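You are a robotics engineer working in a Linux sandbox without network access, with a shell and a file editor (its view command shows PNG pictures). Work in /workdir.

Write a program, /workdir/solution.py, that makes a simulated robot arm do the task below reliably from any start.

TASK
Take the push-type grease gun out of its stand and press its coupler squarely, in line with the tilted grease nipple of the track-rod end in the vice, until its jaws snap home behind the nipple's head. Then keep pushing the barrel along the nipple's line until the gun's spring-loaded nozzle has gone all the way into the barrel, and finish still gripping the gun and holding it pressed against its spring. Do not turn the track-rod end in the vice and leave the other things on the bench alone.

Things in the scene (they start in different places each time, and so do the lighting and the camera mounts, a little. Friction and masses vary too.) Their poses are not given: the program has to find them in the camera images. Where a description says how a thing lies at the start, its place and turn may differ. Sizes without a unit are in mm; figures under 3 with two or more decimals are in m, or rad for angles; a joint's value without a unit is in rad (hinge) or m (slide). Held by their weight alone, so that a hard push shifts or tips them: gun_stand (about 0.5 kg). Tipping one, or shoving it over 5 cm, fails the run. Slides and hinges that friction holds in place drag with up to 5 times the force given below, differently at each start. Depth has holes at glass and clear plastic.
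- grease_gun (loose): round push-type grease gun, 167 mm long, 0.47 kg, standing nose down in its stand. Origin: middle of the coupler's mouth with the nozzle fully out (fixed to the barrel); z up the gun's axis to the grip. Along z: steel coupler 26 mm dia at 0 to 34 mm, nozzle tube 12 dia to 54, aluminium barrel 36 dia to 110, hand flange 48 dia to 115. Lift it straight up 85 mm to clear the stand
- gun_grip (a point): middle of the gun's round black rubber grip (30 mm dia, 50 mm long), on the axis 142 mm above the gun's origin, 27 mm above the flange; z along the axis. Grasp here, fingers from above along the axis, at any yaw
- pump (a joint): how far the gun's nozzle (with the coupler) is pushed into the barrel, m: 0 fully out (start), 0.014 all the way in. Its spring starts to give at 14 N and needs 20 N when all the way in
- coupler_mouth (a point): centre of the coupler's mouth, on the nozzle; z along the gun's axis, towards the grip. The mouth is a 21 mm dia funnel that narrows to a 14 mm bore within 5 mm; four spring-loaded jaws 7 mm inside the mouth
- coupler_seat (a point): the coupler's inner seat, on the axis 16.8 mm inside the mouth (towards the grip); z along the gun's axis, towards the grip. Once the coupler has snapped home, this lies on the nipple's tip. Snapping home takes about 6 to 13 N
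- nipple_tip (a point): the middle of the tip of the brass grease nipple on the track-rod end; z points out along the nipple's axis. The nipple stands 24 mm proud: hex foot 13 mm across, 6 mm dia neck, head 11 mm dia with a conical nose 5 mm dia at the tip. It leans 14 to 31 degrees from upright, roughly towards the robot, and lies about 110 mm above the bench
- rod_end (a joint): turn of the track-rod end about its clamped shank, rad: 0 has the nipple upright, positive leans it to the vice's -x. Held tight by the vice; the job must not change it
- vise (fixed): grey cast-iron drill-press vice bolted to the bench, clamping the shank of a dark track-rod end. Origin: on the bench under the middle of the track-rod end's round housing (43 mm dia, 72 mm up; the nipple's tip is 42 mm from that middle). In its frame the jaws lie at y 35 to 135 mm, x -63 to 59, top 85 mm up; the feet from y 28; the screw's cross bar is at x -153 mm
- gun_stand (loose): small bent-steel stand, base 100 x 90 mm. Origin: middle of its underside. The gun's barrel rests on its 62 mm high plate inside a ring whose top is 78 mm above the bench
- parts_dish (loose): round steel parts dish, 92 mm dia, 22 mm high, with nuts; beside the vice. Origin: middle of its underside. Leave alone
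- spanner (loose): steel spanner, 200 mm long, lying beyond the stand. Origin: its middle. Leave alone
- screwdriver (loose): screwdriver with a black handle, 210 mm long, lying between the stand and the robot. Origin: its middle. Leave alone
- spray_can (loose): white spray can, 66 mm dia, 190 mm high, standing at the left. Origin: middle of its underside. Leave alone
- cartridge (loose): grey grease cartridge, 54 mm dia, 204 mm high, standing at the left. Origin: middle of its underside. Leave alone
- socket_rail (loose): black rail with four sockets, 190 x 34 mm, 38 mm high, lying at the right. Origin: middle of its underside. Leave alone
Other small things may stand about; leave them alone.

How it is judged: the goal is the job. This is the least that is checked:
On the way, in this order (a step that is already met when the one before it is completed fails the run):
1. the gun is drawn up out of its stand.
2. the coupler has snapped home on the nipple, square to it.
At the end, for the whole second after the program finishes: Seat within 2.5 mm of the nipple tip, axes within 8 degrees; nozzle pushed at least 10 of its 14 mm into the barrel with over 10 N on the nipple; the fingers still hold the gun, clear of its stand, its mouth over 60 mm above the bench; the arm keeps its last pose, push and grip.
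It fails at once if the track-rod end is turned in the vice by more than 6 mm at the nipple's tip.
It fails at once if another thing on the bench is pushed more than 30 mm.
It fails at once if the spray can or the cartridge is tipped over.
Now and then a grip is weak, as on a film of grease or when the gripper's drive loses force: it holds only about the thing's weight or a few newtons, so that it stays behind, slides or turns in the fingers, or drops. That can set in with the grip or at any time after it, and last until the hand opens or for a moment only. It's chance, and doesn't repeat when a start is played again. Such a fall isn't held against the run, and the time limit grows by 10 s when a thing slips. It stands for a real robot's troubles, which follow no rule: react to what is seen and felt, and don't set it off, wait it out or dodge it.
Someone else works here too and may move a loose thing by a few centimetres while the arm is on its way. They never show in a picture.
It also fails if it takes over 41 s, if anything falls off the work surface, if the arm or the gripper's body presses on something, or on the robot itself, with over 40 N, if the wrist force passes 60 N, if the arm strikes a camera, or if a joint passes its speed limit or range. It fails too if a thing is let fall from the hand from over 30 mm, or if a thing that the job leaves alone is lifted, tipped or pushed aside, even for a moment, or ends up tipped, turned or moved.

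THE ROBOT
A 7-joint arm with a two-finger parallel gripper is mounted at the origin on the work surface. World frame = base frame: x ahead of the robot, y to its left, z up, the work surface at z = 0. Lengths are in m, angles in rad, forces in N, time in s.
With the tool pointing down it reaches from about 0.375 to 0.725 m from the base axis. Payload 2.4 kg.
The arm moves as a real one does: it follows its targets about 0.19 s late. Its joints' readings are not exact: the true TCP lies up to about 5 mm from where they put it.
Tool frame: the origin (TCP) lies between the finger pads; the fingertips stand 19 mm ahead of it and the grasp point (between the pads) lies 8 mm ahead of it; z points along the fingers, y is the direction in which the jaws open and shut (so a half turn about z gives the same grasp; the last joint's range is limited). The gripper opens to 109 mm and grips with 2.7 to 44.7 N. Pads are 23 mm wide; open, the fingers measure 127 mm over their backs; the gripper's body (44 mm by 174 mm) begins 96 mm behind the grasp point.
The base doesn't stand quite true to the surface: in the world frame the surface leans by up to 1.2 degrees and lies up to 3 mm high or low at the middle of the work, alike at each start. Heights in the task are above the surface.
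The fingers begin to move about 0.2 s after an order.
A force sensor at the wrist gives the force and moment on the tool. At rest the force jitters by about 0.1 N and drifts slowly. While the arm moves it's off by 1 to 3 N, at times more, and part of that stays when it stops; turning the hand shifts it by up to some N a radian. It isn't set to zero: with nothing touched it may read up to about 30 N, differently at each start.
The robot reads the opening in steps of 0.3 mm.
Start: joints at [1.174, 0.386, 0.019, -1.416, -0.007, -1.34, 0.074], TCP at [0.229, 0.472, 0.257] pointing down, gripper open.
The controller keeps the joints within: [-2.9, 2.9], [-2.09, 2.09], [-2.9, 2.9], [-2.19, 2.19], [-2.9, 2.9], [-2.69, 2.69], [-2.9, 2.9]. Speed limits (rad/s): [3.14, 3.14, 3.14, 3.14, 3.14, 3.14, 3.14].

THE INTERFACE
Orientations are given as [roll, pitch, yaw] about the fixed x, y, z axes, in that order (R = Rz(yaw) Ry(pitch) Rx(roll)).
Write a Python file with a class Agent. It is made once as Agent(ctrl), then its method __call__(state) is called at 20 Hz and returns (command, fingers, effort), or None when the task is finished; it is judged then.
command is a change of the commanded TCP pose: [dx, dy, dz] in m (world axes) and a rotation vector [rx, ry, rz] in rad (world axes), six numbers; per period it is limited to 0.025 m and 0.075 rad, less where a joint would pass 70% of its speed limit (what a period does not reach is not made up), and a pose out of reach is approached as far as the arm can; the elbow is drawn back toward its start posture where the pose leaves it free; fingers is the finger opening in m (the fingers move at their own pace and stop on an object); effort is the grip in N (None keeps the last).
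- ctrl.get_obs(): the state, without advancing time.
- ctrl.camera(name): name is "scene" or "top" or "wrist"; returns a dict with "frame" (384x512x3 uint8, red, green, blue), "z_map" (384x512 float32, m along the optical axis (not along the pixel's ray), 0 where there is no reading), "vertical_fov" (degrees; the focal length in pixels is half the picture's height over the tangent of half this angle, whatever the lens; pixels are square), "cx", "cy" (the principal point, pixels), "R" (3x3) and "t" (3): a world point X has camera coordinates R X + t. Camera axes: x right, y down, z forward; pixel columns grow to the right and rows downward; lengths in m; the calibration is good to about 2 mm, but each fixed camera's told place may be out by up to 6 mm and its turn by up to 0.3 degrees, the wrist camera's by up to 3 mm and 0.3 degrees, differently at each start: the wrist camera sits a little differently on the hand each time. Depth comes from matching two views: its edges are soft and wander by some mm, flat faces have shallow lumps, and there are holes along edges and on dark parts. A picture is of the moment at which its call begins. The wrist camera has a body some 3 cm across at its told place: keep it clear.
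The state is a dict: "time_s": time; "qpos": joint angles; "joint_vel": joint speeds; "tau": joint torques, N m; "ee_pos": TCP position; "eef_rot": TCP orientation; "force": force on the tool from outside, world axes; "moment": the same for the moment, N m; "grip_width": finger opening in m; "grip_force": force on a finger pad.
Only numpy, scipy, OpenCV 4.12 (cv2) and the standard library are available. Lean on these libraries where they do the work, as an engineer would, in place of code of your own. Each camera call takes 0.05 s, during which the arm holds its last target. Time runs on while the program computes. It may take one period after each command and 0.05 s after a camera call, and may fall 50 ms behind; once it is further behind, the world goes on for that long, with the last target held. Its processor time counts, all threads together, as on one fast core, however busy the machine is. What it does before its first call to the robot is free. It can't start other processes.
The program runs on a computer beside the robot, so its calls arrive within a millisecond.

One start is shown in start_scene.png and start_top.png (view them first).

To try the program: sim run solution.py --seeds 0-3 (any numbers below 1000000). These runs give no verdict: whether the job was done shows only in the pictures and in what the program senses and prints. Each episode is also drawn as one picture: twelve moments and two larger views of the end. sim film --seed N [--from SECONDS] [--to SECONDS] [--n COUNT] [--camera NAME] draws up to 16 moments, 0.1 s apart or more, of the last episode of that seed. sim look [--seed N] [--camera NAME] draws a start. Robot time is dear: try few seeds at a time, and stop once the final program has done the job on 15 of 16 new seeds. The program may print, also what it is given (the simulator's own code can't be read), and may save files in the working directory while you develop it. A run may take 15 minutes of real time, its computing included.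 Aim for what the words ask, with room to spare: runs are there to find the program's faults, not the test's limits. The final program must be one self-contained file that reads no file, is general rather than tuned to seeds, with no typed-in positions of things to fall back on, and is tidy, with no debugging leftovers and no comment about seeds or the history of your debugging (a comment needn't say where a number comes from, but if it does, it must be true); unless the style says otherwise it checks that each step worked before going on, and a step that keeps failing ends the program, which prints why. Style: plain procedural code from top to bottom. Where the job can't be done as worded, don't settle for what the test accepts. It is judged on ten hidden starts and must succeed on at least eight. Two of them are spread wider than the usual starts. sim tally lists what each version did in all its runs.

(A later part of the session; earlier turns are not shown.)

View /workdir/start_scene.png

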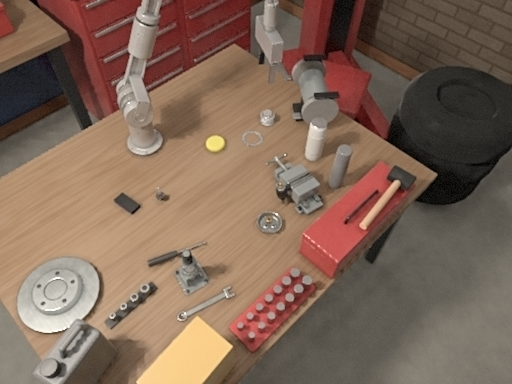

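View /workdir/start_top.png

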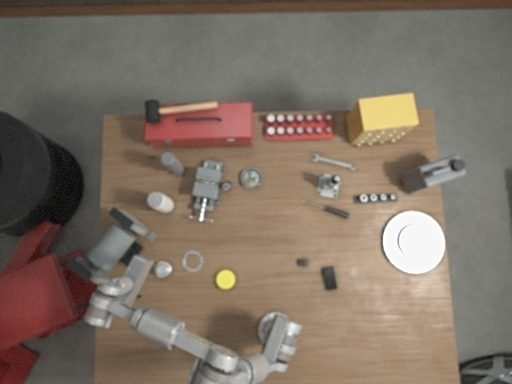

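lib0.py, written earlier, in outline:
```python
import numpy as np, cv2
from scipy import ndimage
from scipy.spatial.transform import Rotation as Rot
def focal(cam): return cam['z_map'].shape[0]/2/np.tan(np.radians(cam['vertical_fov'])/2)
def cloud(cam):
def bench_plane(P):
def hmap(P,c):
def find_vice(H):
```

```bash
cd /workdir; cat > fit0.py <<'E'
import pickle,sys,time
from lib0 import *
from scipy.optimize import least_squares
np.set_printoptions(precision=2,suppress=True,linewidth=200)
ROD=np.array([(0,0),(2.5,0),(5.5,-5),(5.5,-8),(3,-10),(3,-19),(7,-19.5),(7,-24),(17,-24),(18,-26),(21.5,-29),(21.5,-50)])*1e-3
GUN=np.array([(0,167),(11,167),(12,165),(15,165),(15,115),(24,115),(24,110),(18,110),(18,54),(6,54),(6,34),(13,34),(13,0)])*1e-3
def unit(v): return v/np.linalg.norm(v)
def rz(P,o,ax):
    D=P-o;z=D@ax;return np.linalg.norm(D-z[:,None]*ax,axis=1),z
def dist(P,o,ax,prof):
    q=np.stack(rz(P,o,ax),1)[:,None]-prof[:-1];e=np.diff(prof,axis=0)
    s=np.clip((q*e).sum(2)/(e*e).sum(1),0,1)
    return np.linalg.norm(q-s[...,None]*e,axis=2).min(1)
def smooth(cam,lim=0.004):
    z=cam['z_map'];k=np.ones((3,3),'u1')
    zz=np.where(z>0,z,cv2.medianBlur(z,3))
    return (z>0)&(cv2.dilate(zz,k)-cv2.erode(zz,k)<lim)
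def fit(P,o,ax,prof,gates=(0.008,0.004,0.003)):
    for g in gates:
        Q=P[dist(P,o,ax,prof)<g];Q=Q[::max(1,len(Q)//1200)]
        u=unit(np.cross(ax,[1,0.01,0]));v=np.cross(ax,u)
        f=lambda x:(o+x[:3]*1e-3,unit(ax+(x[3]*u+x[4]*v)*.02))
        r=least_squares(lambda x:dist(Q,*f(x),prof)*1e3,np.zeros(5),loss='soft_l1',f_scale=.5,max_nfev=12,diff_step=None)
        o,ax=f(r.x)
    return o,ax,np.median(r.fun),len(Q)
def plot(x,y,col,x0,y0,w,h,s,prof):
    im=np.full((h*s,w*s,3),255,'u1')
    for t in range(-200,201,5):
        cv2.line(im,(int((t-x0)*s),0),(int((t-x0)*s),h*s),(0,0,255) if t==0 else (220,220,220));cv2.line(im,(0,int((y0+h-t)*s)),(w*s,int((y0+h-t)*s)),(0,0,255) if t==0 else (220,220,220))
    for X,Y,C in zip(x,y,col): cv2.circle(im,(int((X-x0)*s),int((y0+h-Y)*s)),1,[int(k) for k in C[::-1]],-1)
    cv2.polylines(im,[np.c_[(prof[:,0]*1e3-x0)*s,(y0+h-prof[:,1]*1e3)*s].astype('i4')],False,(255,0,0))
    return im
if __name__=='__main__':
  rows=[];gs=[]
  for f in ['d/p1_0.pkl','d/p1_1.pkl']:
    d=pickle.load(open(f,'rb'));hc,V,g,pl=d['vice'];a=[]
    for k in ['n0','n1','n2','n3','n4','n5']:
        st,c=d[k];W=cloud(c);L=(W-hc)@V;m=(np.linalg.norm(L,axis=2)<.055)&(L[...,1]<.025)&(c['z_map']>0)
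        tip=W[m][np.argsort(-(L[m]@[-.38,0,.92]))[:10]].mean(0);ax=unit(tip-hc)
        m2=m&smooth(c,.008);t=time.time()
        o,ax,res,n=fit(W[m2],tip,ax,ROD);l=ax@V
        print(k,(o-hc)@V*1e3,np.degrees([np.arctan2(-l[0],l[2]),np.arcsin(l[1])]),round(res,2),n,round(time.time()-t,3))
        r,z=rz(W[m],o,ax);a.append(plot(r*1e3,z*1e3,c['frame'][m]*.8,-1,-50,28,54,11,ROD))
    rows.append(np.hstack(a))
    for k in ['g1','g2','g3','g4','h0','h1']:
        st,c=d[k];R=Rot.from_euler('xyz',st['eef_rot']).as_matrix();L=(cloud(c)-st['ee_pos'])@R
        m=(np.hypot(L[...,0],L[...,1])<.03)&(abs(L[...,1])<(.012 if k not in('g1','g2') else 1))&(c['z_map']>0)&(L[...,2]>-.04)&(L[...,2]<(.16 if k not in('g2','g3') else .07))
        t=time.time();o,ax,res,n=fit(L[m],np.array([0,0,.142+(.065 if k=='g1' else 0)]),np.array([0,0,-1.]),GUN)
        print(k,o*1e3,(o+.142*ax)*1e3,np.degrees(ax[:2]),round(res,2),n,round(time.time()-t,3))
        r,z=rz(L[m],o,ax);gs.append(plot(r*1e3,z*1e3,c['frame'][m]*.8,-1,-5,28,180,6,GUN))
  cv2.imwrite('pics/a.png',np.vstack(rows));cv2.imwrite('pics/b.png',np.hstack(gs))
E
OMP_NUM_THREADS=1 python3 fit0.py
python3 - <<'E'
import pickle,numpy as np
np.set_printoptions(precision=2,suppress=True,linewidth=200)
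d=pickle.load(open('/workdir/d/p1_0.pkl','rb'))
for st,p,r in d['log']:
    if 13.2<st['time_s']<21: print(round(st['time_s'],2),p*1e3,(st['ee_pos']-p)*1e3,st['force'],st['moment'],round(st['grip_width']*1e3,1),round(st['grip_force'],1),round(abs(st['joint_vel']).max(),3))
E
```

View /workdir/pics/a.png

View /workdir/pics/b.png

```text
n0 [-22.28   2.11  37.43] [29.42 -0.23] 0.51 730 0.055
n1 [-21.12   1.85  36.96] [29.49 -1.68] 0.41 1923 0.164
n2 [-21.08   1.8   37.02] [29.8  -1.77] 0.5 1687 0.136
n3 [-20.97   2.11  37.47] [29.58 -1.06] 0.45 1588 0.127
n4 [-21.09   2.61  37.56] [29.8 -1. ] 0.44 1676 0.133
n5 [-22.01   1.76  37.04] [29.51 -0.93] 0.59 701 0.062
g1 [  8.38  -1.22 208.53] [ 0.32  1.9  66.8 ] [-3.25  1.26] 0.56 1449 0.207
g2 [ -0.88  -2.81 143.84] [-0.52 -2.59  1.84] [0.14 0.09] 0.37 1327 0.163
g3 [ -1.16   0.35 143.02] [-0.78  0.41  1.02] [0.15 0.02] 0.34 1353 0.161
g4 [ -2.    -0.66 143.01] [-0.71  0.44  1.02] [0.52 0.44] 0.38 1424 0.159
h0 [ -2.11  -0.78 142.89] [-0.76  0.37  0.9 ] [0.54 0.46] 0.37 1431 0.17
h1 [ -2.07  -1.08 142.9 ] [-0.8   0.42  0.91] [0.52 0.61] 0.36 1437 0.174
n0 [-13.85  -7.14  44.81] [14.88  1.81] 0.58 670 0.156
n1 [-12.    -7.92  44.68] [14.45  1.28] 0.53 1762 0.33
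n2 [-10.94  -8.06  43.7 ] [14.58  1.11] 0.49 1772 0.35
n3 [-11.    -7.74  43.66] [14.29  1.36] 0.52 1644 0.289
n4 [-10.82  -7.87  43.26] [14.82  1.42] 0.44 1693 0.262
n5 [-10.76  -6.59  43.97] [13.51  2.01] 0.67 776 0.188
g1 [  7.44   0.42 207.58] [ 1.1   3.18 65.75] [-2.56  1.11] 0.58 1455 0.212
g2 [ -0.86  -3.05 144.15] [-0.6  -2.7   2.15] [0.11 0.14] 0.36 1307 0.201
g3 [ -1.19  -1.42 143.66] [-0.59 -2.25  1.66] [ 0.24 -0.34] 0.36 1307 0.187
g4 [ -1.83  -2.63 143.69] [-0.5  -2.36  1.7 ] [0.54 0.11] 0.36 1382 0.214
h0 [ -1.89  -2.38 143.63] [-0.58 -2.36  1.64] [0.53 0.01] 0.36 1393 0.163
h1 [ -1.74  -2.28 143.67] [-0.46 -2.35  1.67] [ 0.52 -0.02] 0.35 1401 0.192
13.22 [ 588.99 -196.52  212.42] [ 2.72 -1.17  6.16] [  4.29   9.79 -16.56] [ 0.28 -0.31 -0.11] 108.9 0.0 0.023
13.28 [ 588.94 -196.49  209.61] [ 2.79 -1.11  8.52] [  4.16  10.01 -17.34] [ 0.27 -0.3  -0.11] 108.9 0.0 0.02
13.32 [ 588.88 -196.46  206.22] [ 2.99 -1.14 11.42] [  4.22   9.59 -16.45] [ 0.28 -0.29 -0.11] 108.9 0.0 0.043
13.38 [ 588.82 -196.42  202.33] [ 3.55 -1.36 13.93] [  4.51  10.59 -16.59] [ 0.29 -0.31 -0.11] 108.9 0.0 0.129
13.43 [ 588.75 -196.37  198.06] [ 4.16 -1.53 15.78] [  4.6   10.89 -15.91] [ 0.29 -0.32 -0.11] 108.9 0.0 0.174
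13.47 [ 588.67 -196.33  193.49] [ 4.67 -1.61 17.08] [  3.9   10.37 -16.06] [ 0.28 -0.3  -0.12] 108.9 0.0 0.199
13.53 [ 588.59 -196.28  188.73] [ 4.58 -1.56 18.23] [  4.12  10.83 -16.64] [ 0.31 -0.31 -0.12] 108.9 0.0 0.168
13.57 [ 588.5  -196.22  183.88] [ 4.24 -1.48 18.93] [  4.69   9.75 -16.97] [ 0.27 -0.31 -0.11] 108.9 0.0 0.195
13.62 [ 588.42 -196.17  179.02] [ 4.07 -1.45 19.39] [  3.98   9.83 -17.38] [ 0.27 -0.33 -0.11] 108.9 0.0 0.214
13.68 [ 588.34 -196.12  174.26] [ 4.01 -1.44 19.64] [  4.85  10.35 -16.21] [ 0.28 -0.32 -0.1 ] 108.9 0.0 0.225
13.72 [ 588.26 -196.08  169.69] [ 3.95 -1.39 19.45] [  3.8   10.47 -16.83] [ 0.29 -0.34 -0.11] 108.9 0.0 0.228
13.78 [ 588.19 -196.03  165.42] [ 3.9  -1.32 18.98] [  4.31   9.87 -15.64] [ 0.29 -0.3  -0.12] 108.9 0.0 0.228
13.82 [ 588.12 -195.99  161.54] [ 3.82 -1.34 18.22] [  3.63   9.87 -16.93] [ 0.28 -0.31 -0.11] 108.9 0.0 0.219
13.88 [ 588.07 -195.96  158.14] [ 3.71 -1.23 17.03] [  3.84  10.65 -16.8 ] [ 0.3  -0.32 -0.12] 108.9 0.0 0.209
13.93 [ 588.02 -195.93  155.33] [ 3.62 -1.27 15.61] [  4.04   9.19 -16.51] [ 0.27 -0.31 -0.11] 108.9 0.0 0.196
13.97 [ 587.98 -195.9   153.2 ] [ 3.54 -1.23 13.78] [  3.4   10.18 -14.92] [ 0.29 -0.31 -0.11] 108.9 0.0 0.177
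14.03 [ 587.96 -195.89  151.85] [ 3.46 -1.17 11.63] [  3.88   9.82 -16.91] [ 0.29 -0.32 -0.11] 108.9 0.0 0.155
14.07 [ 587.95 -195.89  151.38] [ 3.37 -1.13  9.12] [  4.78  10.47 -16.17] [ 0.28 -0.32 -0.11] 108.9 0.0 0.127
14.12 [ 587.95 -195.89  151.38] [ 3.3  -1.08  6.77] [  4.5   10.45 -16.77] [ 0.29 -0.32 -0.11] 108.9 0.0 0.096
14.18 [ 587.95 -195.89  151.38] [ 3.22 -1.09  5.09] [  4.32  10.47 -16.53] [ 0.28 -0.32 -0.12] 108.9 0.0 0.065
14.22 [ 587.95 -195.89  151.38] [ 3.2  -1.09  4.08] [  4.52  10.51 -16.75] [ 0.29 -0.31 -0.11] 108.9 0.0 0.042
14.28 [ 587.95 -195.89  151.38] [ 3.28 -1.12  3.51] [  4.44   9.96 -16.65] [ 0.28 -0.32 -0.11] 108.9 0.0 0.025
14.32 [ 587.95 -195.89  151.38] [ 3.27 -1.11  3.14] [  4.56  10.23 -16.78] [ 0.28 -0.31 -0.11] 108.9 0.0 0.016
14.38 [ 587.95 -195.89  151.38] [ 3.28 -1.13  2.97] [  4.42   9.98 -16.42] [ 0.28 -0.31 -0.11] 108.9 0.0 0.013
14.43 [ 587.95 -195.89  151.38] [ 3.28 -1.08  2.82] [  4.47   9.95 -16.77] [ 0.28 -0.32 -0.11] 108.9 0.0 0.013
14.47 [ 587.95 -195.89  151.38] [ 3.28 -1.11  2.7 ] [  4.56   9.9  -16.53] [ 0.28 -0.32 -0.11] 108.9 0.0 0.013
14.53 [ 587.95 -195.89  151.38] [ 3.25 -1.07  2.59] [  4.38   9.97 -16.33] [ 0.27 -0.31 -0.11] 108.9 0.0 0.011
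14.57 [ 587.95 -195.89  151.38] [ 3.23 -1.11  2.51] [  4.49   9.86 -16.42] [ 0.27 -0.31 -0.11] 108.9 0.0 0.011
14.68 [ 587.95 -195.89  151.38] [ 3.22 -1.08  2.41] [  4.55   9.97 -16.85] [ 0.28 -0.32 -0.1 ] 108.9 0.0 0.01
14.72 [ 587.95 -195.89  151.38] [ 3.23 -1.05  2.36] [  4.39   9.87 -16.73] [ 0.28 -0.32 -0.1 ] 108.9 0.0 0.009
14.78 [ 587.95 -195.89  151.38] [ 3.19 -1.08  2.3 ] [  4.65   9.94 -16.75] [ 0.28 -0.32 -0.12] 108.9 0.0 0.009
14.82 [ 587.95 -195.89  151.38] [ 3.2  -1.05  2.28] [  4.49  10.07 -16.66] [ 0.28 -0.31 -0.11] 108.9 0.0 0.011
14.88 [ 587.95 -195.89  151.38] [ 3.19 -1.04  2.18] [  4.56   9.88 -16.78] [ 0.28 -0.31 -0.12] 105.8 0.0 0.01
14.93 [ 587.95 -195.89  151.38] [ 3.18 -1.09  2.15] [  4.74   9.81 -16.9 ] [ 0.27 -0.32 -0.11] 99.7 0.0 0.009
14.97 [ 587.95 -195.89  151.38] [ 3.19 -1.05  2.13] [  4.53  10.05 -16.77] [ 0.28 -0.32 -0.1 ] 93.1 0.0 0.011
15.03 [ 587.95 -195.89  151.38] [ 3.16 -1.05  2.09] [  4.42   9.87 -16.69] [ 0.28 -0.32 -0.12] 85.7 0.0 0.01
15.07 [ 587.95 -195.89  151.38] [ 3.15 -1.07  2.04] [  4.47   9.93 -16.56] [ 0.27 -0.33 -0.11] 78.5 0.0 0.011
15.12 [ 587.95 -195.89  151.38] [ 3.12 -1.06  1.91] [  4.28  10.03 -16.57] [ 0.28 -0.3  -0.11] 71.1 0.0 0.01
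15.18 [ 587.95 -195.89  151.38] [ 3.14 -1.08  1.91] [  4.39  10.   -16.43] [ 0.27 -0.32 -0.12] 63.8 0.0 0.01
15.22 [ 587.95 -195.89  151.38] [ 3.14 -1.08  1.9 ] [  4.34  10.01 -16.3 ] [ 0.27 -0.31 -0.11] 56.6 0.0 0.011
15.28 [ 587.95 -195.89  151.38] [ 3.12 -1.06  1.82] [  4.56   9.79 -16.62] [ 0.27 -0.32 -0.11] 49.2 0.0 0.01
15.32 [ 587.95 -195.89  151.38] [ 3.12 -1.07  1.78] [  4.41   9.91 -16.68] [ 0.28 -0.31 -0.11] 41.8 0.0 0.008
15.38 [ 587.95 -195.89  151.38] [ 2.78 -1.04  1.74] [  4.7    8.96 -16.23] [ 0.23 -0.29 -0.11] 34.4 0.0 0.138
15.43 [ 587.95 -195.89  151.38] [ 1.33 -0.91  1.68] [  3.11  10.31 -14.86] [ 0.35  0.09 -0.11] 29.3 44.7 0.031
15.47 [ 587.95 -195.89  151.38] [ 1.51 -1.03  1.7 ] [  2.77  10.48 -14.24] [ 0.4   0.05 -0.1 ] 29.3 44.7 0.009
15.53 [ 587.95 -195.89  151.38] [ 1.61 -1.03  1.66] [  2.27  10.34 -15.08] [ 0.37  0.1  -0.1 ] 29.3 44.7 0.027
15.57 [ 587.95 -195.89  151.38] [ 2.2  -1.13  1.63] [  3.43   9.66 -15.26] [ 0.32 -0.07 -0.11] 29.3 44.7 0.025
15.62 [ 587.95 -195.89  151.38] [ 2.28 -1.09  1.68] [  3.41  10.33 -15.81] [ 0.33  0.03 -0.11] 29.3 44.7 0.008
15.68 [ 587.95 -195.89  151.38] [ 2.27 -1.11  1.67] [  3.36  10.04 -15.95] [ 0.32  0.06 -0.11] 29.3 44.7 0.007
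15.72 [ 587.95 -195.89  151.38] [ 2.25 -1.14  1.7 ] [  3.03  10.08 -16.41] [ 0.32  0.1  -0.11] 29.3 44.7 0.009
15.78 [ 587.95 -195.89  151.38] [ 2.25 -1.1   1.69] [  2.85  10.29 -17.07] [ 0.33  0.13 -0.11] 29.3 44.7 0.009
15.82 [ 587.95 -195.89  151.38] [ 2.26 -1.15  1.65] [  2.74  10.31 -17.37] [ 0.35  0.17 -0.11] 29.3 44.7 0.009
15.88 [ 587.95 -195.89  151.38] [ 2.28 -1.12  1.68] [  2.64  10.35 -17.33] [ 0.37  0.19 -0.12] 29.3 44.7 0.011
15.93 [ 587.95 -195.89  151.38] [ 2.27 -1.15  1.67] [  2.55  10.7  -18.28] [ 0.39  0.2  -0.11] 29.3 44.7 0.037
15.97 [ 587.95 -195.89  151.38] [ 2.55 -1.09  1.68] [  2.82  10.91 -18.72] [ 0.35  0.11 -0.11] 29.3 44.7 0.059
16.02 [ 587.95 -195.89  151.38] [ 2.82 -1.12  1.71] [  3.35  10.01 -18.97] [ 0.31  0.05 -0.11] 29.3 44.7 0.009
16.07 [ 587.95 -195.89  151.38] [ 2.81 -1.12  1.68] [  3.02  10.26 -19.41] [ 0.3   0.05 -0.12] 29.3 44.7 0.008
16.12 [ 587.95 -195.89  151.38] [ 2.84 -1.05  1.69] [  3.18  10.34 -20.29] [ 0.3   0.08 -0.11] 29.3 44.7 0.008
16.23 [ 587.96 -195.89  151.77] [ 2.96 -1.03  1.34] [  3.49  10.25 -21.05] [ 0.29 -0.02 -0.12] 29.3 44.7 0.005
16.27 [ 587.98 -195.9   152.91] [ 2.95 -0.99  0.2 ] [  3.37  10.18 -21.43] [ 0.28 -0.01 -0.12] 29.3 44.7 0.006
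16.32 [ 588.01 -195.92  154.74] [ 3.06 -0.75 -1.58] [  3.28  10.36 -22.  ] [ 0.34 -0.04 -0.12] 29.3 44.7 0.009
16.38 [ 588.05 -195.95  157.21] [ 3.04 -0.43 -3.8 ] [  3.68   9.81 -22.43] [ 0.3  -0.24 -0.12] 29.3 44.7 0.015
16.43 [ 588.1  -195.98  160.27] [ 2.98  0.03 -6.23] [  3.89   9.63 -22.64] [ 0.23 -0.3  -0.11] 29.3 44.7 0.046
16.48 [ 588.16 -196.02  163.86] [ 2.77  0.51 -8.39] [  4.64  10.79 -22.77] [ 0.35 -0.35 -0.11] 29.3 44.7 0.109
16.52 [ 588.23 -196.06  167.93] [  2.48   0.45 -10.14] [  4.32  10.79 -22.3 ] [ 0.3  -0.31 -0.11] 29.3 44.7 0.138
16.57 [ 588.31 -196.11  172.43] [  2.38   0.09 -11.56] [  4.01  10.   -22.62] [ 0.26 -0.31 -0.11] 29.3 44.7 0.151
16.62 [ 588.39 -196.16  177.3 ] [  2.48  -0.19 -12.9 ] [  4.2   10.4  -22.97] [ 0.27 -0.3  -0.11] 29.3 44.7 0.165
16.68 [ 588.48 -196.21  182.49] [  2.74  -0.44 -14.07] [  4.21  10.63 -21.92] [ 0.26 -0.3  -0.11] 29.3 44.7 0.188
16.73 [ 588.57 -196.27  187.94] [  2.84  -0.54 -15.23] [  4.51  11.21 -22.74] [ 0.28 -0.32 -0.11] 29.3 44.7 0.21
16.77 [ 588.67 -196.33  193.61] [  2.97  -0.62 -16.24] [  3.99  10.29 -22.14] [ 0.27 -0.33 -0.11] 29.3 44.7 0.223
16.82 [ 588.77 -196.39  199.44] [  3.    -0.69 -17.05] [  5.05  10.9  -21.43] [ 0.28 -0.31 -0.11] 29.3 44.7 0.259
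16.88 [ 588.87 -196.45  205.38] [  2.64  -0.63 -17.95] [  5.02   9.95 -22.33] [ 0.29 -0.31 -0.11] 29.3 44.7 0.305
16.93 [ 588.97 -196.51  211.37] [  2.54  -0.68 -18.34] [  4.87   9.98 -22.84] [ 0.29 -0.28 -0.12] 29.3 44.7 0.253
16.98 [ 589.07 -196.57  217.36] [  2.59  -0.78 -18.54] [  3.44  10.36 -22.17] [ 0.32 -0.2  -0.11] 29.3 44.7 0.283
17.02 [ 589.18 -196.64  223.3 ] [  2.75  -0.84 -18.64] [  3.95  10.57 -21.07] [ 0.32 -0.23 -0.12] 29.3 44.7 0.284
17.07 [ 589.27 -196.7   229.13] [  2.95  -0.87 -18.55] [  5.11   9.69 -21.46] [ 0.29 -0.33 -0.11] 29.3 44.7 0.278
17.12 [ 589.37 -196.76  234.8 ] [  3.37  -0.99 -18.28] [  4.01  10.63 -20.49] [ 0.27 -0.31 -0.11] 29.3 44.7 0.275
17.18 [ 589.46 -196.81  240.25] [  3.82  -1.13 -17.82] [  4.33  10.46 -21.68] [ 0.28 -0.32 -0.12] 29.3 44.7 0.274
17.23 [ 589.55 -196.87  245.44] [  4.18  -1.18 -17.27] [  5.21   9.45 -22.69] [ 0.24 -0.4  -0.12] 29.3 44.7 0.291
17.27 [ 589.63 -196.92  250.31] [  3.95  -1.15 -16.44] [  5.09   9.93 -21.82] [ 0.26 -0.33 -0.11] 29.3 44.7 0.316
17.32 [ 589.71 -196.96  254.81] [  3.55  -1.07 -15.51] [  3.85  10.4  -22.39] [ 0.27 -0.32 -0.11] 29.3 44.7 0.303
17.38 [ 589.78 -197.01  258.88] [  3.23  -0.97 -14.36] [  4.28   9.78 -22.96] [ 0.27 -0.31 -0.11] 29.3 44.7 0.285
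17.43 [ 589.84 -197.04  262.47] [  3.06  -0.95 -12.99] [  3.81  10.38 -22.88] [ 0.28 -0.3  -0.12] 29.3 44.7 0.263
17.48 [ 589.89 -197.08  265.53] [  3.    -0.98 -11.47] [  5.05  10.88 -23.01] [ 0.27 -0.32 -0.12] 29.3 44.7 0.238
17.52 [ 589.94 -197.1   268.  ] [ 3.07 -0.99 -9.69] [  4.33  11.32 -23.14] [ 0.28 -0.33 -0.11] 29.3 44.7 0.212
17.57 [ 589.97 -197.12  269.83] [ 3.19 -1.03 -7.77] [  4.03  10.94 -22.88] [ 0.28 -0.32 -0.11] 29.3 44.7 0.184
17.62 [ 589.99 -197.13  270.97] [ 3.39 -1.07 -5.62] [  4.5   10.91 -22.76] [ 0.28 -0.31 -0.11] 29.3 44.7 0.155
17.68 [ 589.99 -197.14  271.36] [ 3.53 -1.15 -3.33] [  3.81  10.78 -22.06] [ 0.28 -0.33 -0.11] 29.3 44.7 0.123
17.73 [ 589.99 -197.14  271.36] [ 3.7  -1.19 -1.24] [  3.84  10.54 -22.13] [ 0.29 -0.34 -0.12] 29.3 44.7 0.094
17.77 [ 589.99 -197.14  271.36] [ 3.64 -1.17  0.22] [  4.33  10.63 -22.06] [ 0.28 -0.32 -0.11] 29.3 44.7 0.078
17.82 [ 589.99 -197.14  271.36] [ 3.48 -1.14  1.17] [  4.65  10.34 -21.81] [ 0.3  -0.3  -0.12] 29.3 44.7 0.047
17.88 [ 589.99 -197.14  271.36] [ 3.38 -1.13  1.62] [  4.51  10.53 -22.46] [ 0.29 -0.31 -0.12] 29.3 44.7 0.028
17.93 [ 589.99 -197.14  271.36] [ 3.37 -1.06  1.92] [  4.52  10.56 -22.21] [ 0.28 -0.33 -0.11] 29.3 44.7 0.017
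17.98 [ 589.99 -197.14  271.36] [ 3.35 -1.06  2.12] [  4.41  10.5  -21.91] [ 0.27 -0.33 -0.11] 29.3 44.7 0.012
18.02 [ 589.99 -197.14  271.36] [ 3.28 -1.06  2.24] [  4.8   10.28 -21.88] [ 0.28 -0.33 -0.11] 29.3 44.7 0.006
18.07 [ 589.99 -197.14  271.36] [ 3.24 -1.07  2.29] [  4.85  10.41 -21.92] [ 0.28 -0.34 -0.11] 29.3 44.7 0.005
18.12 [ 589.99 -197.14  271.36] [ 3.26 -1.05  2.38] [  4.72  10.43 -22.01] [ 0.28 -0.32 -0.11] 29.3 44.7 0.004
18.18 [ 589.99 -197.14  271.36] [ 3.25 -1.06  2.41] [  4.96  10.36 -22.27] [ 0.28 -0.33 -0.12] 29.3 44.7 0.005
18.32 [ 589.67 -196.4   271.39] [ 3.54 -1.79  2.48] [  4.77  10.1  -22.1 ] [ 0.27 -0.33 -0.11] 29.3 44.7 0.003
18.38 [ 588.74 -194.25  271.49] [ 4.48 -3.97  2.47] [  4.68  10.39 -22.03] [ 0.26 -0.33 -0.11] 29.3 44.7 0.01
18.43 [ 587.23 -190.76  271.65] [ 5.98 -7.43  2.78] [  4.26  10.41 -21.57] [ 0.3  -0.3  -0.11] 29.3 44.7 0.036
18.48 [ 585.18 -186.02  271.86] [  8.18 -12.13   3.15] [  5.5    9.84 -21.97] [ 0.22 -0.41 -0.11] 29.3 44.7 0.136
18.52 [ 582.62 -180.11  272.13] [  9.73 -17.44   2.97] [  5.17   9.52 -21.68] [ 0.21 -0.41 -0.11] 29.3 44.7 0.235
18.57 [ 579.59 -173.12  272.45] [ 10.45 -23.19   2.55] [  4.17   9.38 -21.89] [ 0.22 -0.33 -0.1 ] 29.3 44.7 0.336
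18.62 [ 576.13 -165.13  272.81] [ 11.64 -27.9    2.28] [  3.52   9.95 -23.21] [ 0.01 -0.22 -0.1 ] 29.3 44.7 0.413
18.68 [ 572.27 -156.22  273.21] [ 13.69 -31.01   2.09] [  5.48   9.74 -22.11] [ 0.25 -0.34 -0.11] 29.3 44.7 0.491
18.73 [ 568.05 -146.48  273.65] [ 15.61 -33.78   2.07] [  4.94  10.17 -22.29] [ 0.26 -0.3  -0.09] 29.3 44.7 0.564
18.77 [ 563.51 -135.99  274.13] [ 17.15 -36.86   2.02] [  5.27   9.48 -21.03] [ 0.24 -0.29 -0.1 ] 29.3 44.7 0.624
18.82 [ 558.67 -124.83  274.63] [ 18.34 -39.67   2.07] [  4.63  11.96 -22.05] [ 0.23 -0.27 -0.1 ] 29.3 44.7 0.674
18.88 [ 553.59 -113.09  275.16] [ 18.96 -42.07   2.03] [  5.09  11.21 -22.52] [ 0.23 -0.29 -0.1 ] 29.3 44.7 0.711
18.93 [ 548.28 -100.84  275.72] [ 19.62 -44.2    2.01] [  5.23   9.82 -22.31] [ 0.29 -0.11 -0.09] 29.3 44.7 0.743
18.98 [542.8  -88.18 276.29] [ 20.93 -46.14   2.05] [  4.04   9.49 -23.17] [ 0.27 -0.18 -0.08] 29.3 44.7 0.755
19.02 [537.17 -75.19 276.88] [ 21.84 -47.66   2.1 ] [  4.24   9.06 -22.37] [ 0.28 -0.13 -0.08] 29.3 44.7 0.765
19.07 [531.44 -61.94 277.48] [ 22.53 -48.66   2.1 ] [  3.29   9.46 -23.56] [ 0.33 -0.08 -0.08] 29.3 44.7 0.824
19.12 [525.63 -48.53 278.09] [ 23.16 -49.41   2.07] [  3.46   8.25 -21.38] [ 0.35 -0.04 -0.07] 29.3 44.7 0.911
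19.18 [519.78 -35.04 278.7 ] [ 23.59 -49.99   2.09] [  3.83  10.16 -21.25] [ 0.36  0.   -0.06] 29.3 44.7 0.928
19.23 [513.94 -21.54 279.31] [ 23.86 -50.1    2.09] [  3.25  10.34 -20.77] [ 0.37  0.03 -0.05] 29.3 44.7 1.035
19.27 [508.13  -8.13 279.92] [ 24.01 -49.74   2.1 ] [  3.09   9.69 -22.54] [ 0.38  0.07 -0.05] 29.3 44.7 1.085
19.32 [502.39   5.11 280.52] [ 23.99 -48.69   2.09] [  4.88   8.7  -23.  ] [ 0.38  0.12 -0.05] 29.3 44.7 1.149
19.38 [496.76  18.1  281.11] [ 23.81 -47.33   2.04] [  4.18  10.3  -23.74] [ 0.62  0.15 -0.  ] 29.3 44.7 1.22
19.43 [491.28  30.76 281.68] [ 23.42 -46.78   2.04] [  4.81  10.6  -23.08] [ 0.48  0.18 -0.03] 29.3 44.7 1.246
19.48 [485.98  43.01 282.23] [ 22.8  -46.28   2.03] [  3.56   9.42 -22.87] [ 0.46  0.25 -0.04] 29.3 44.7 1.328
19.52 [480.89  54.75 282.76] [ 22.08 -45.07   2.02] [  4.48   9.4  -22.31] [ 0.54  0.28 -0.  ] 29.3 44.7 1.332
19.57 [476.06  65.91 283.27] [ 21.27 -43.95   2.06] [  5.3    9.91 -22.07] [0.6  0.3  0.01] 29.3 44.7 1.338
19.62 [471.51  76.4  283.75] [ 20.28 -42.75   2.07] [  4.55  11.19 -22.28] [ 0.52  0.35 -0.01] 29.3 44.7 1.343
19.68 [467.29  86.15 284.19] [ 19.26 -40.63   2.1 ] [  4.28  10.78 -23.62] [0.58 0.38 0.  ] 29.3 44.7 1.323
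19.73 [463.43  95.05 284.59] [ 18.12 -38.18   2.09] [  3.61  10.73 -22.02] [0.65 0.39 0.02] 29.3 44.7 1.28
19.77 [459.97 103.04 284.95] [ 16.85 -35.42   2.19] [  4.91  10.5  -22.13] [0.66 0.43 0.03] 29.3 44.7 1.224
19.82 [456.94 110.04 285.27] [ 15.48 -32.47   2.29] [  3.99  10.03 -23.  ] [0.67 0.46 0.02] 29.3 44.7 1.149
19.88 [454.39 115.94 285.54] [ 13.92 -29.12   2.36] [  3.32   9.33 -23.45] [0.7  0.5  0.04] 29.3 44.7 1.06
19.93 [452.33 120.68 285.75] [ 12.31 -25.41   2.5 ] [  3.92  10.06 -21.67] [0.7  0.55 0.04] 29.3 44.7 0.956
19.98 [450.82 124.17 285.91] [ 10.81 -21.36   2.73] [  4.99   9.55 -22.21] [0.73 0.51 0.05] 29.3 44.7 0.837
20.02 [449.89 126.32 286.01] [  8.96 -16.9    2.94] [  4.84  10.41 -22.2 ] [0.76 0.52 0.05] 29.3 44.7 0.709
20.07 [449.57 127.06 286.04] [  6.91 -12.35   3.12] [  5.26  11.04 -23.02] [0.78 0.57 0.07] 29.3 44.7 0.567
20.12 [449.57 127.06 286.04] [ 5.08 -8.27  3.3 ] [  4.78  10.12 -21.93] [0.77 0.58 0.06] 29.3 44.7 0.42
20.18 [449.57 127.06 286.04] [ 3.82 -5.37  3.45] [  4.88  10.18 -21.55] [0.77 0.58 0.06] 29.3 44.7 0.283
20.23 [449.57 127.06 286.04] [ 3.19 -3.48  3.55] [  4.12  10.11 -22.37] [0.68 0.6  0.04] 29.3 44.7 0.177
20.27 [449.57 127.06 286.04] [ 2.83 -2.08  3.65] [  5.09   9.9  -22.45] [0.77 0.56 0.07] 29.3 44.7 0.107
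20.32 [449.57 127.06 286.04] [ 2.62 -1.54  3.72] [  5.23  10.42 -22.35] [0.74 0.58 0.06] 29.3 44.7 0.072
20.38 [449.57 127.06 286.04] [ 2.53 -1.54  3.82] [  5.02   9.6  -22.25] [0.66 0.58 0.04] 29.3 44.7 0.058
20.43 [449.57 127.06 286.04] [ 2.59 -1.58  4.01] [  5.17   9.67 -22.44] [0.68 0.56 0.04] 29.3 44.7 0.053
20.48 [449.57 127.06 286.04] [ 2.65 -1.56  4.09] [  5.37   9.88 -22.01] [0.68 0.54 0.05] 29.3 44.7 0.049
20.52 [449.57 127.06 286.04] [ 2.68 -1.54  3.88] [  5.33   9.66 -22.11] [0.68 0.56 0.04] 29.3 44.7 0.048
20.57 [449.57 127.06 286.04] [ 2.65 -1.52  3.53] [  5.45   9.91 -22.22] [0.69 0.58 0.04] 29.3 44.7 0.046
20.68 [449.85 126.91 285.24] [ 2.38 -1.37  3.75] [  5.45  10.06 -22.59] [0.7  0.57 0.04] 29.3 44.7 0.036
20.73 [450.57 126.53 283.13] [ 1.69 -1.04  5.55] [  4.9   10.31 -22.48] [0.69 0.57 0.05] 29.3 44.7 0.035
20.77 [451.59 125.99 280.14] [ 1.01 -0.38  8.21] [  4.5    9.93 -21.97] [0.69 0.6  0.03] 29.3 44.7 0.042
20.82 [452.77 125.37 276.72] [ 0.61  0.4  10.93] [  4.59   9.78 -21.38] [0.69 0.53 0.04] 29.3 44.7 0.096
20.88 [453.94 124.75 273.29] [ 0.3   0.98 12.79] [  5.27  10.01 -21.58] [0.74 0.53 0.07] 29.3 44.7 0.12
20.93 [454.97 124.21 270.31] [-0.04  1.13 13.4 ] [  4.12   9.98 -22.8 ] [0.71 0.58 0.05] 29.3 44.7 0.144
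20.98 [455.69 123.83 268.19] [ 0.04  0.87 12.51] [  5.46   9.67 -22.42] [0.71 0.58 0.05] 29.3 44.7 0.163
```

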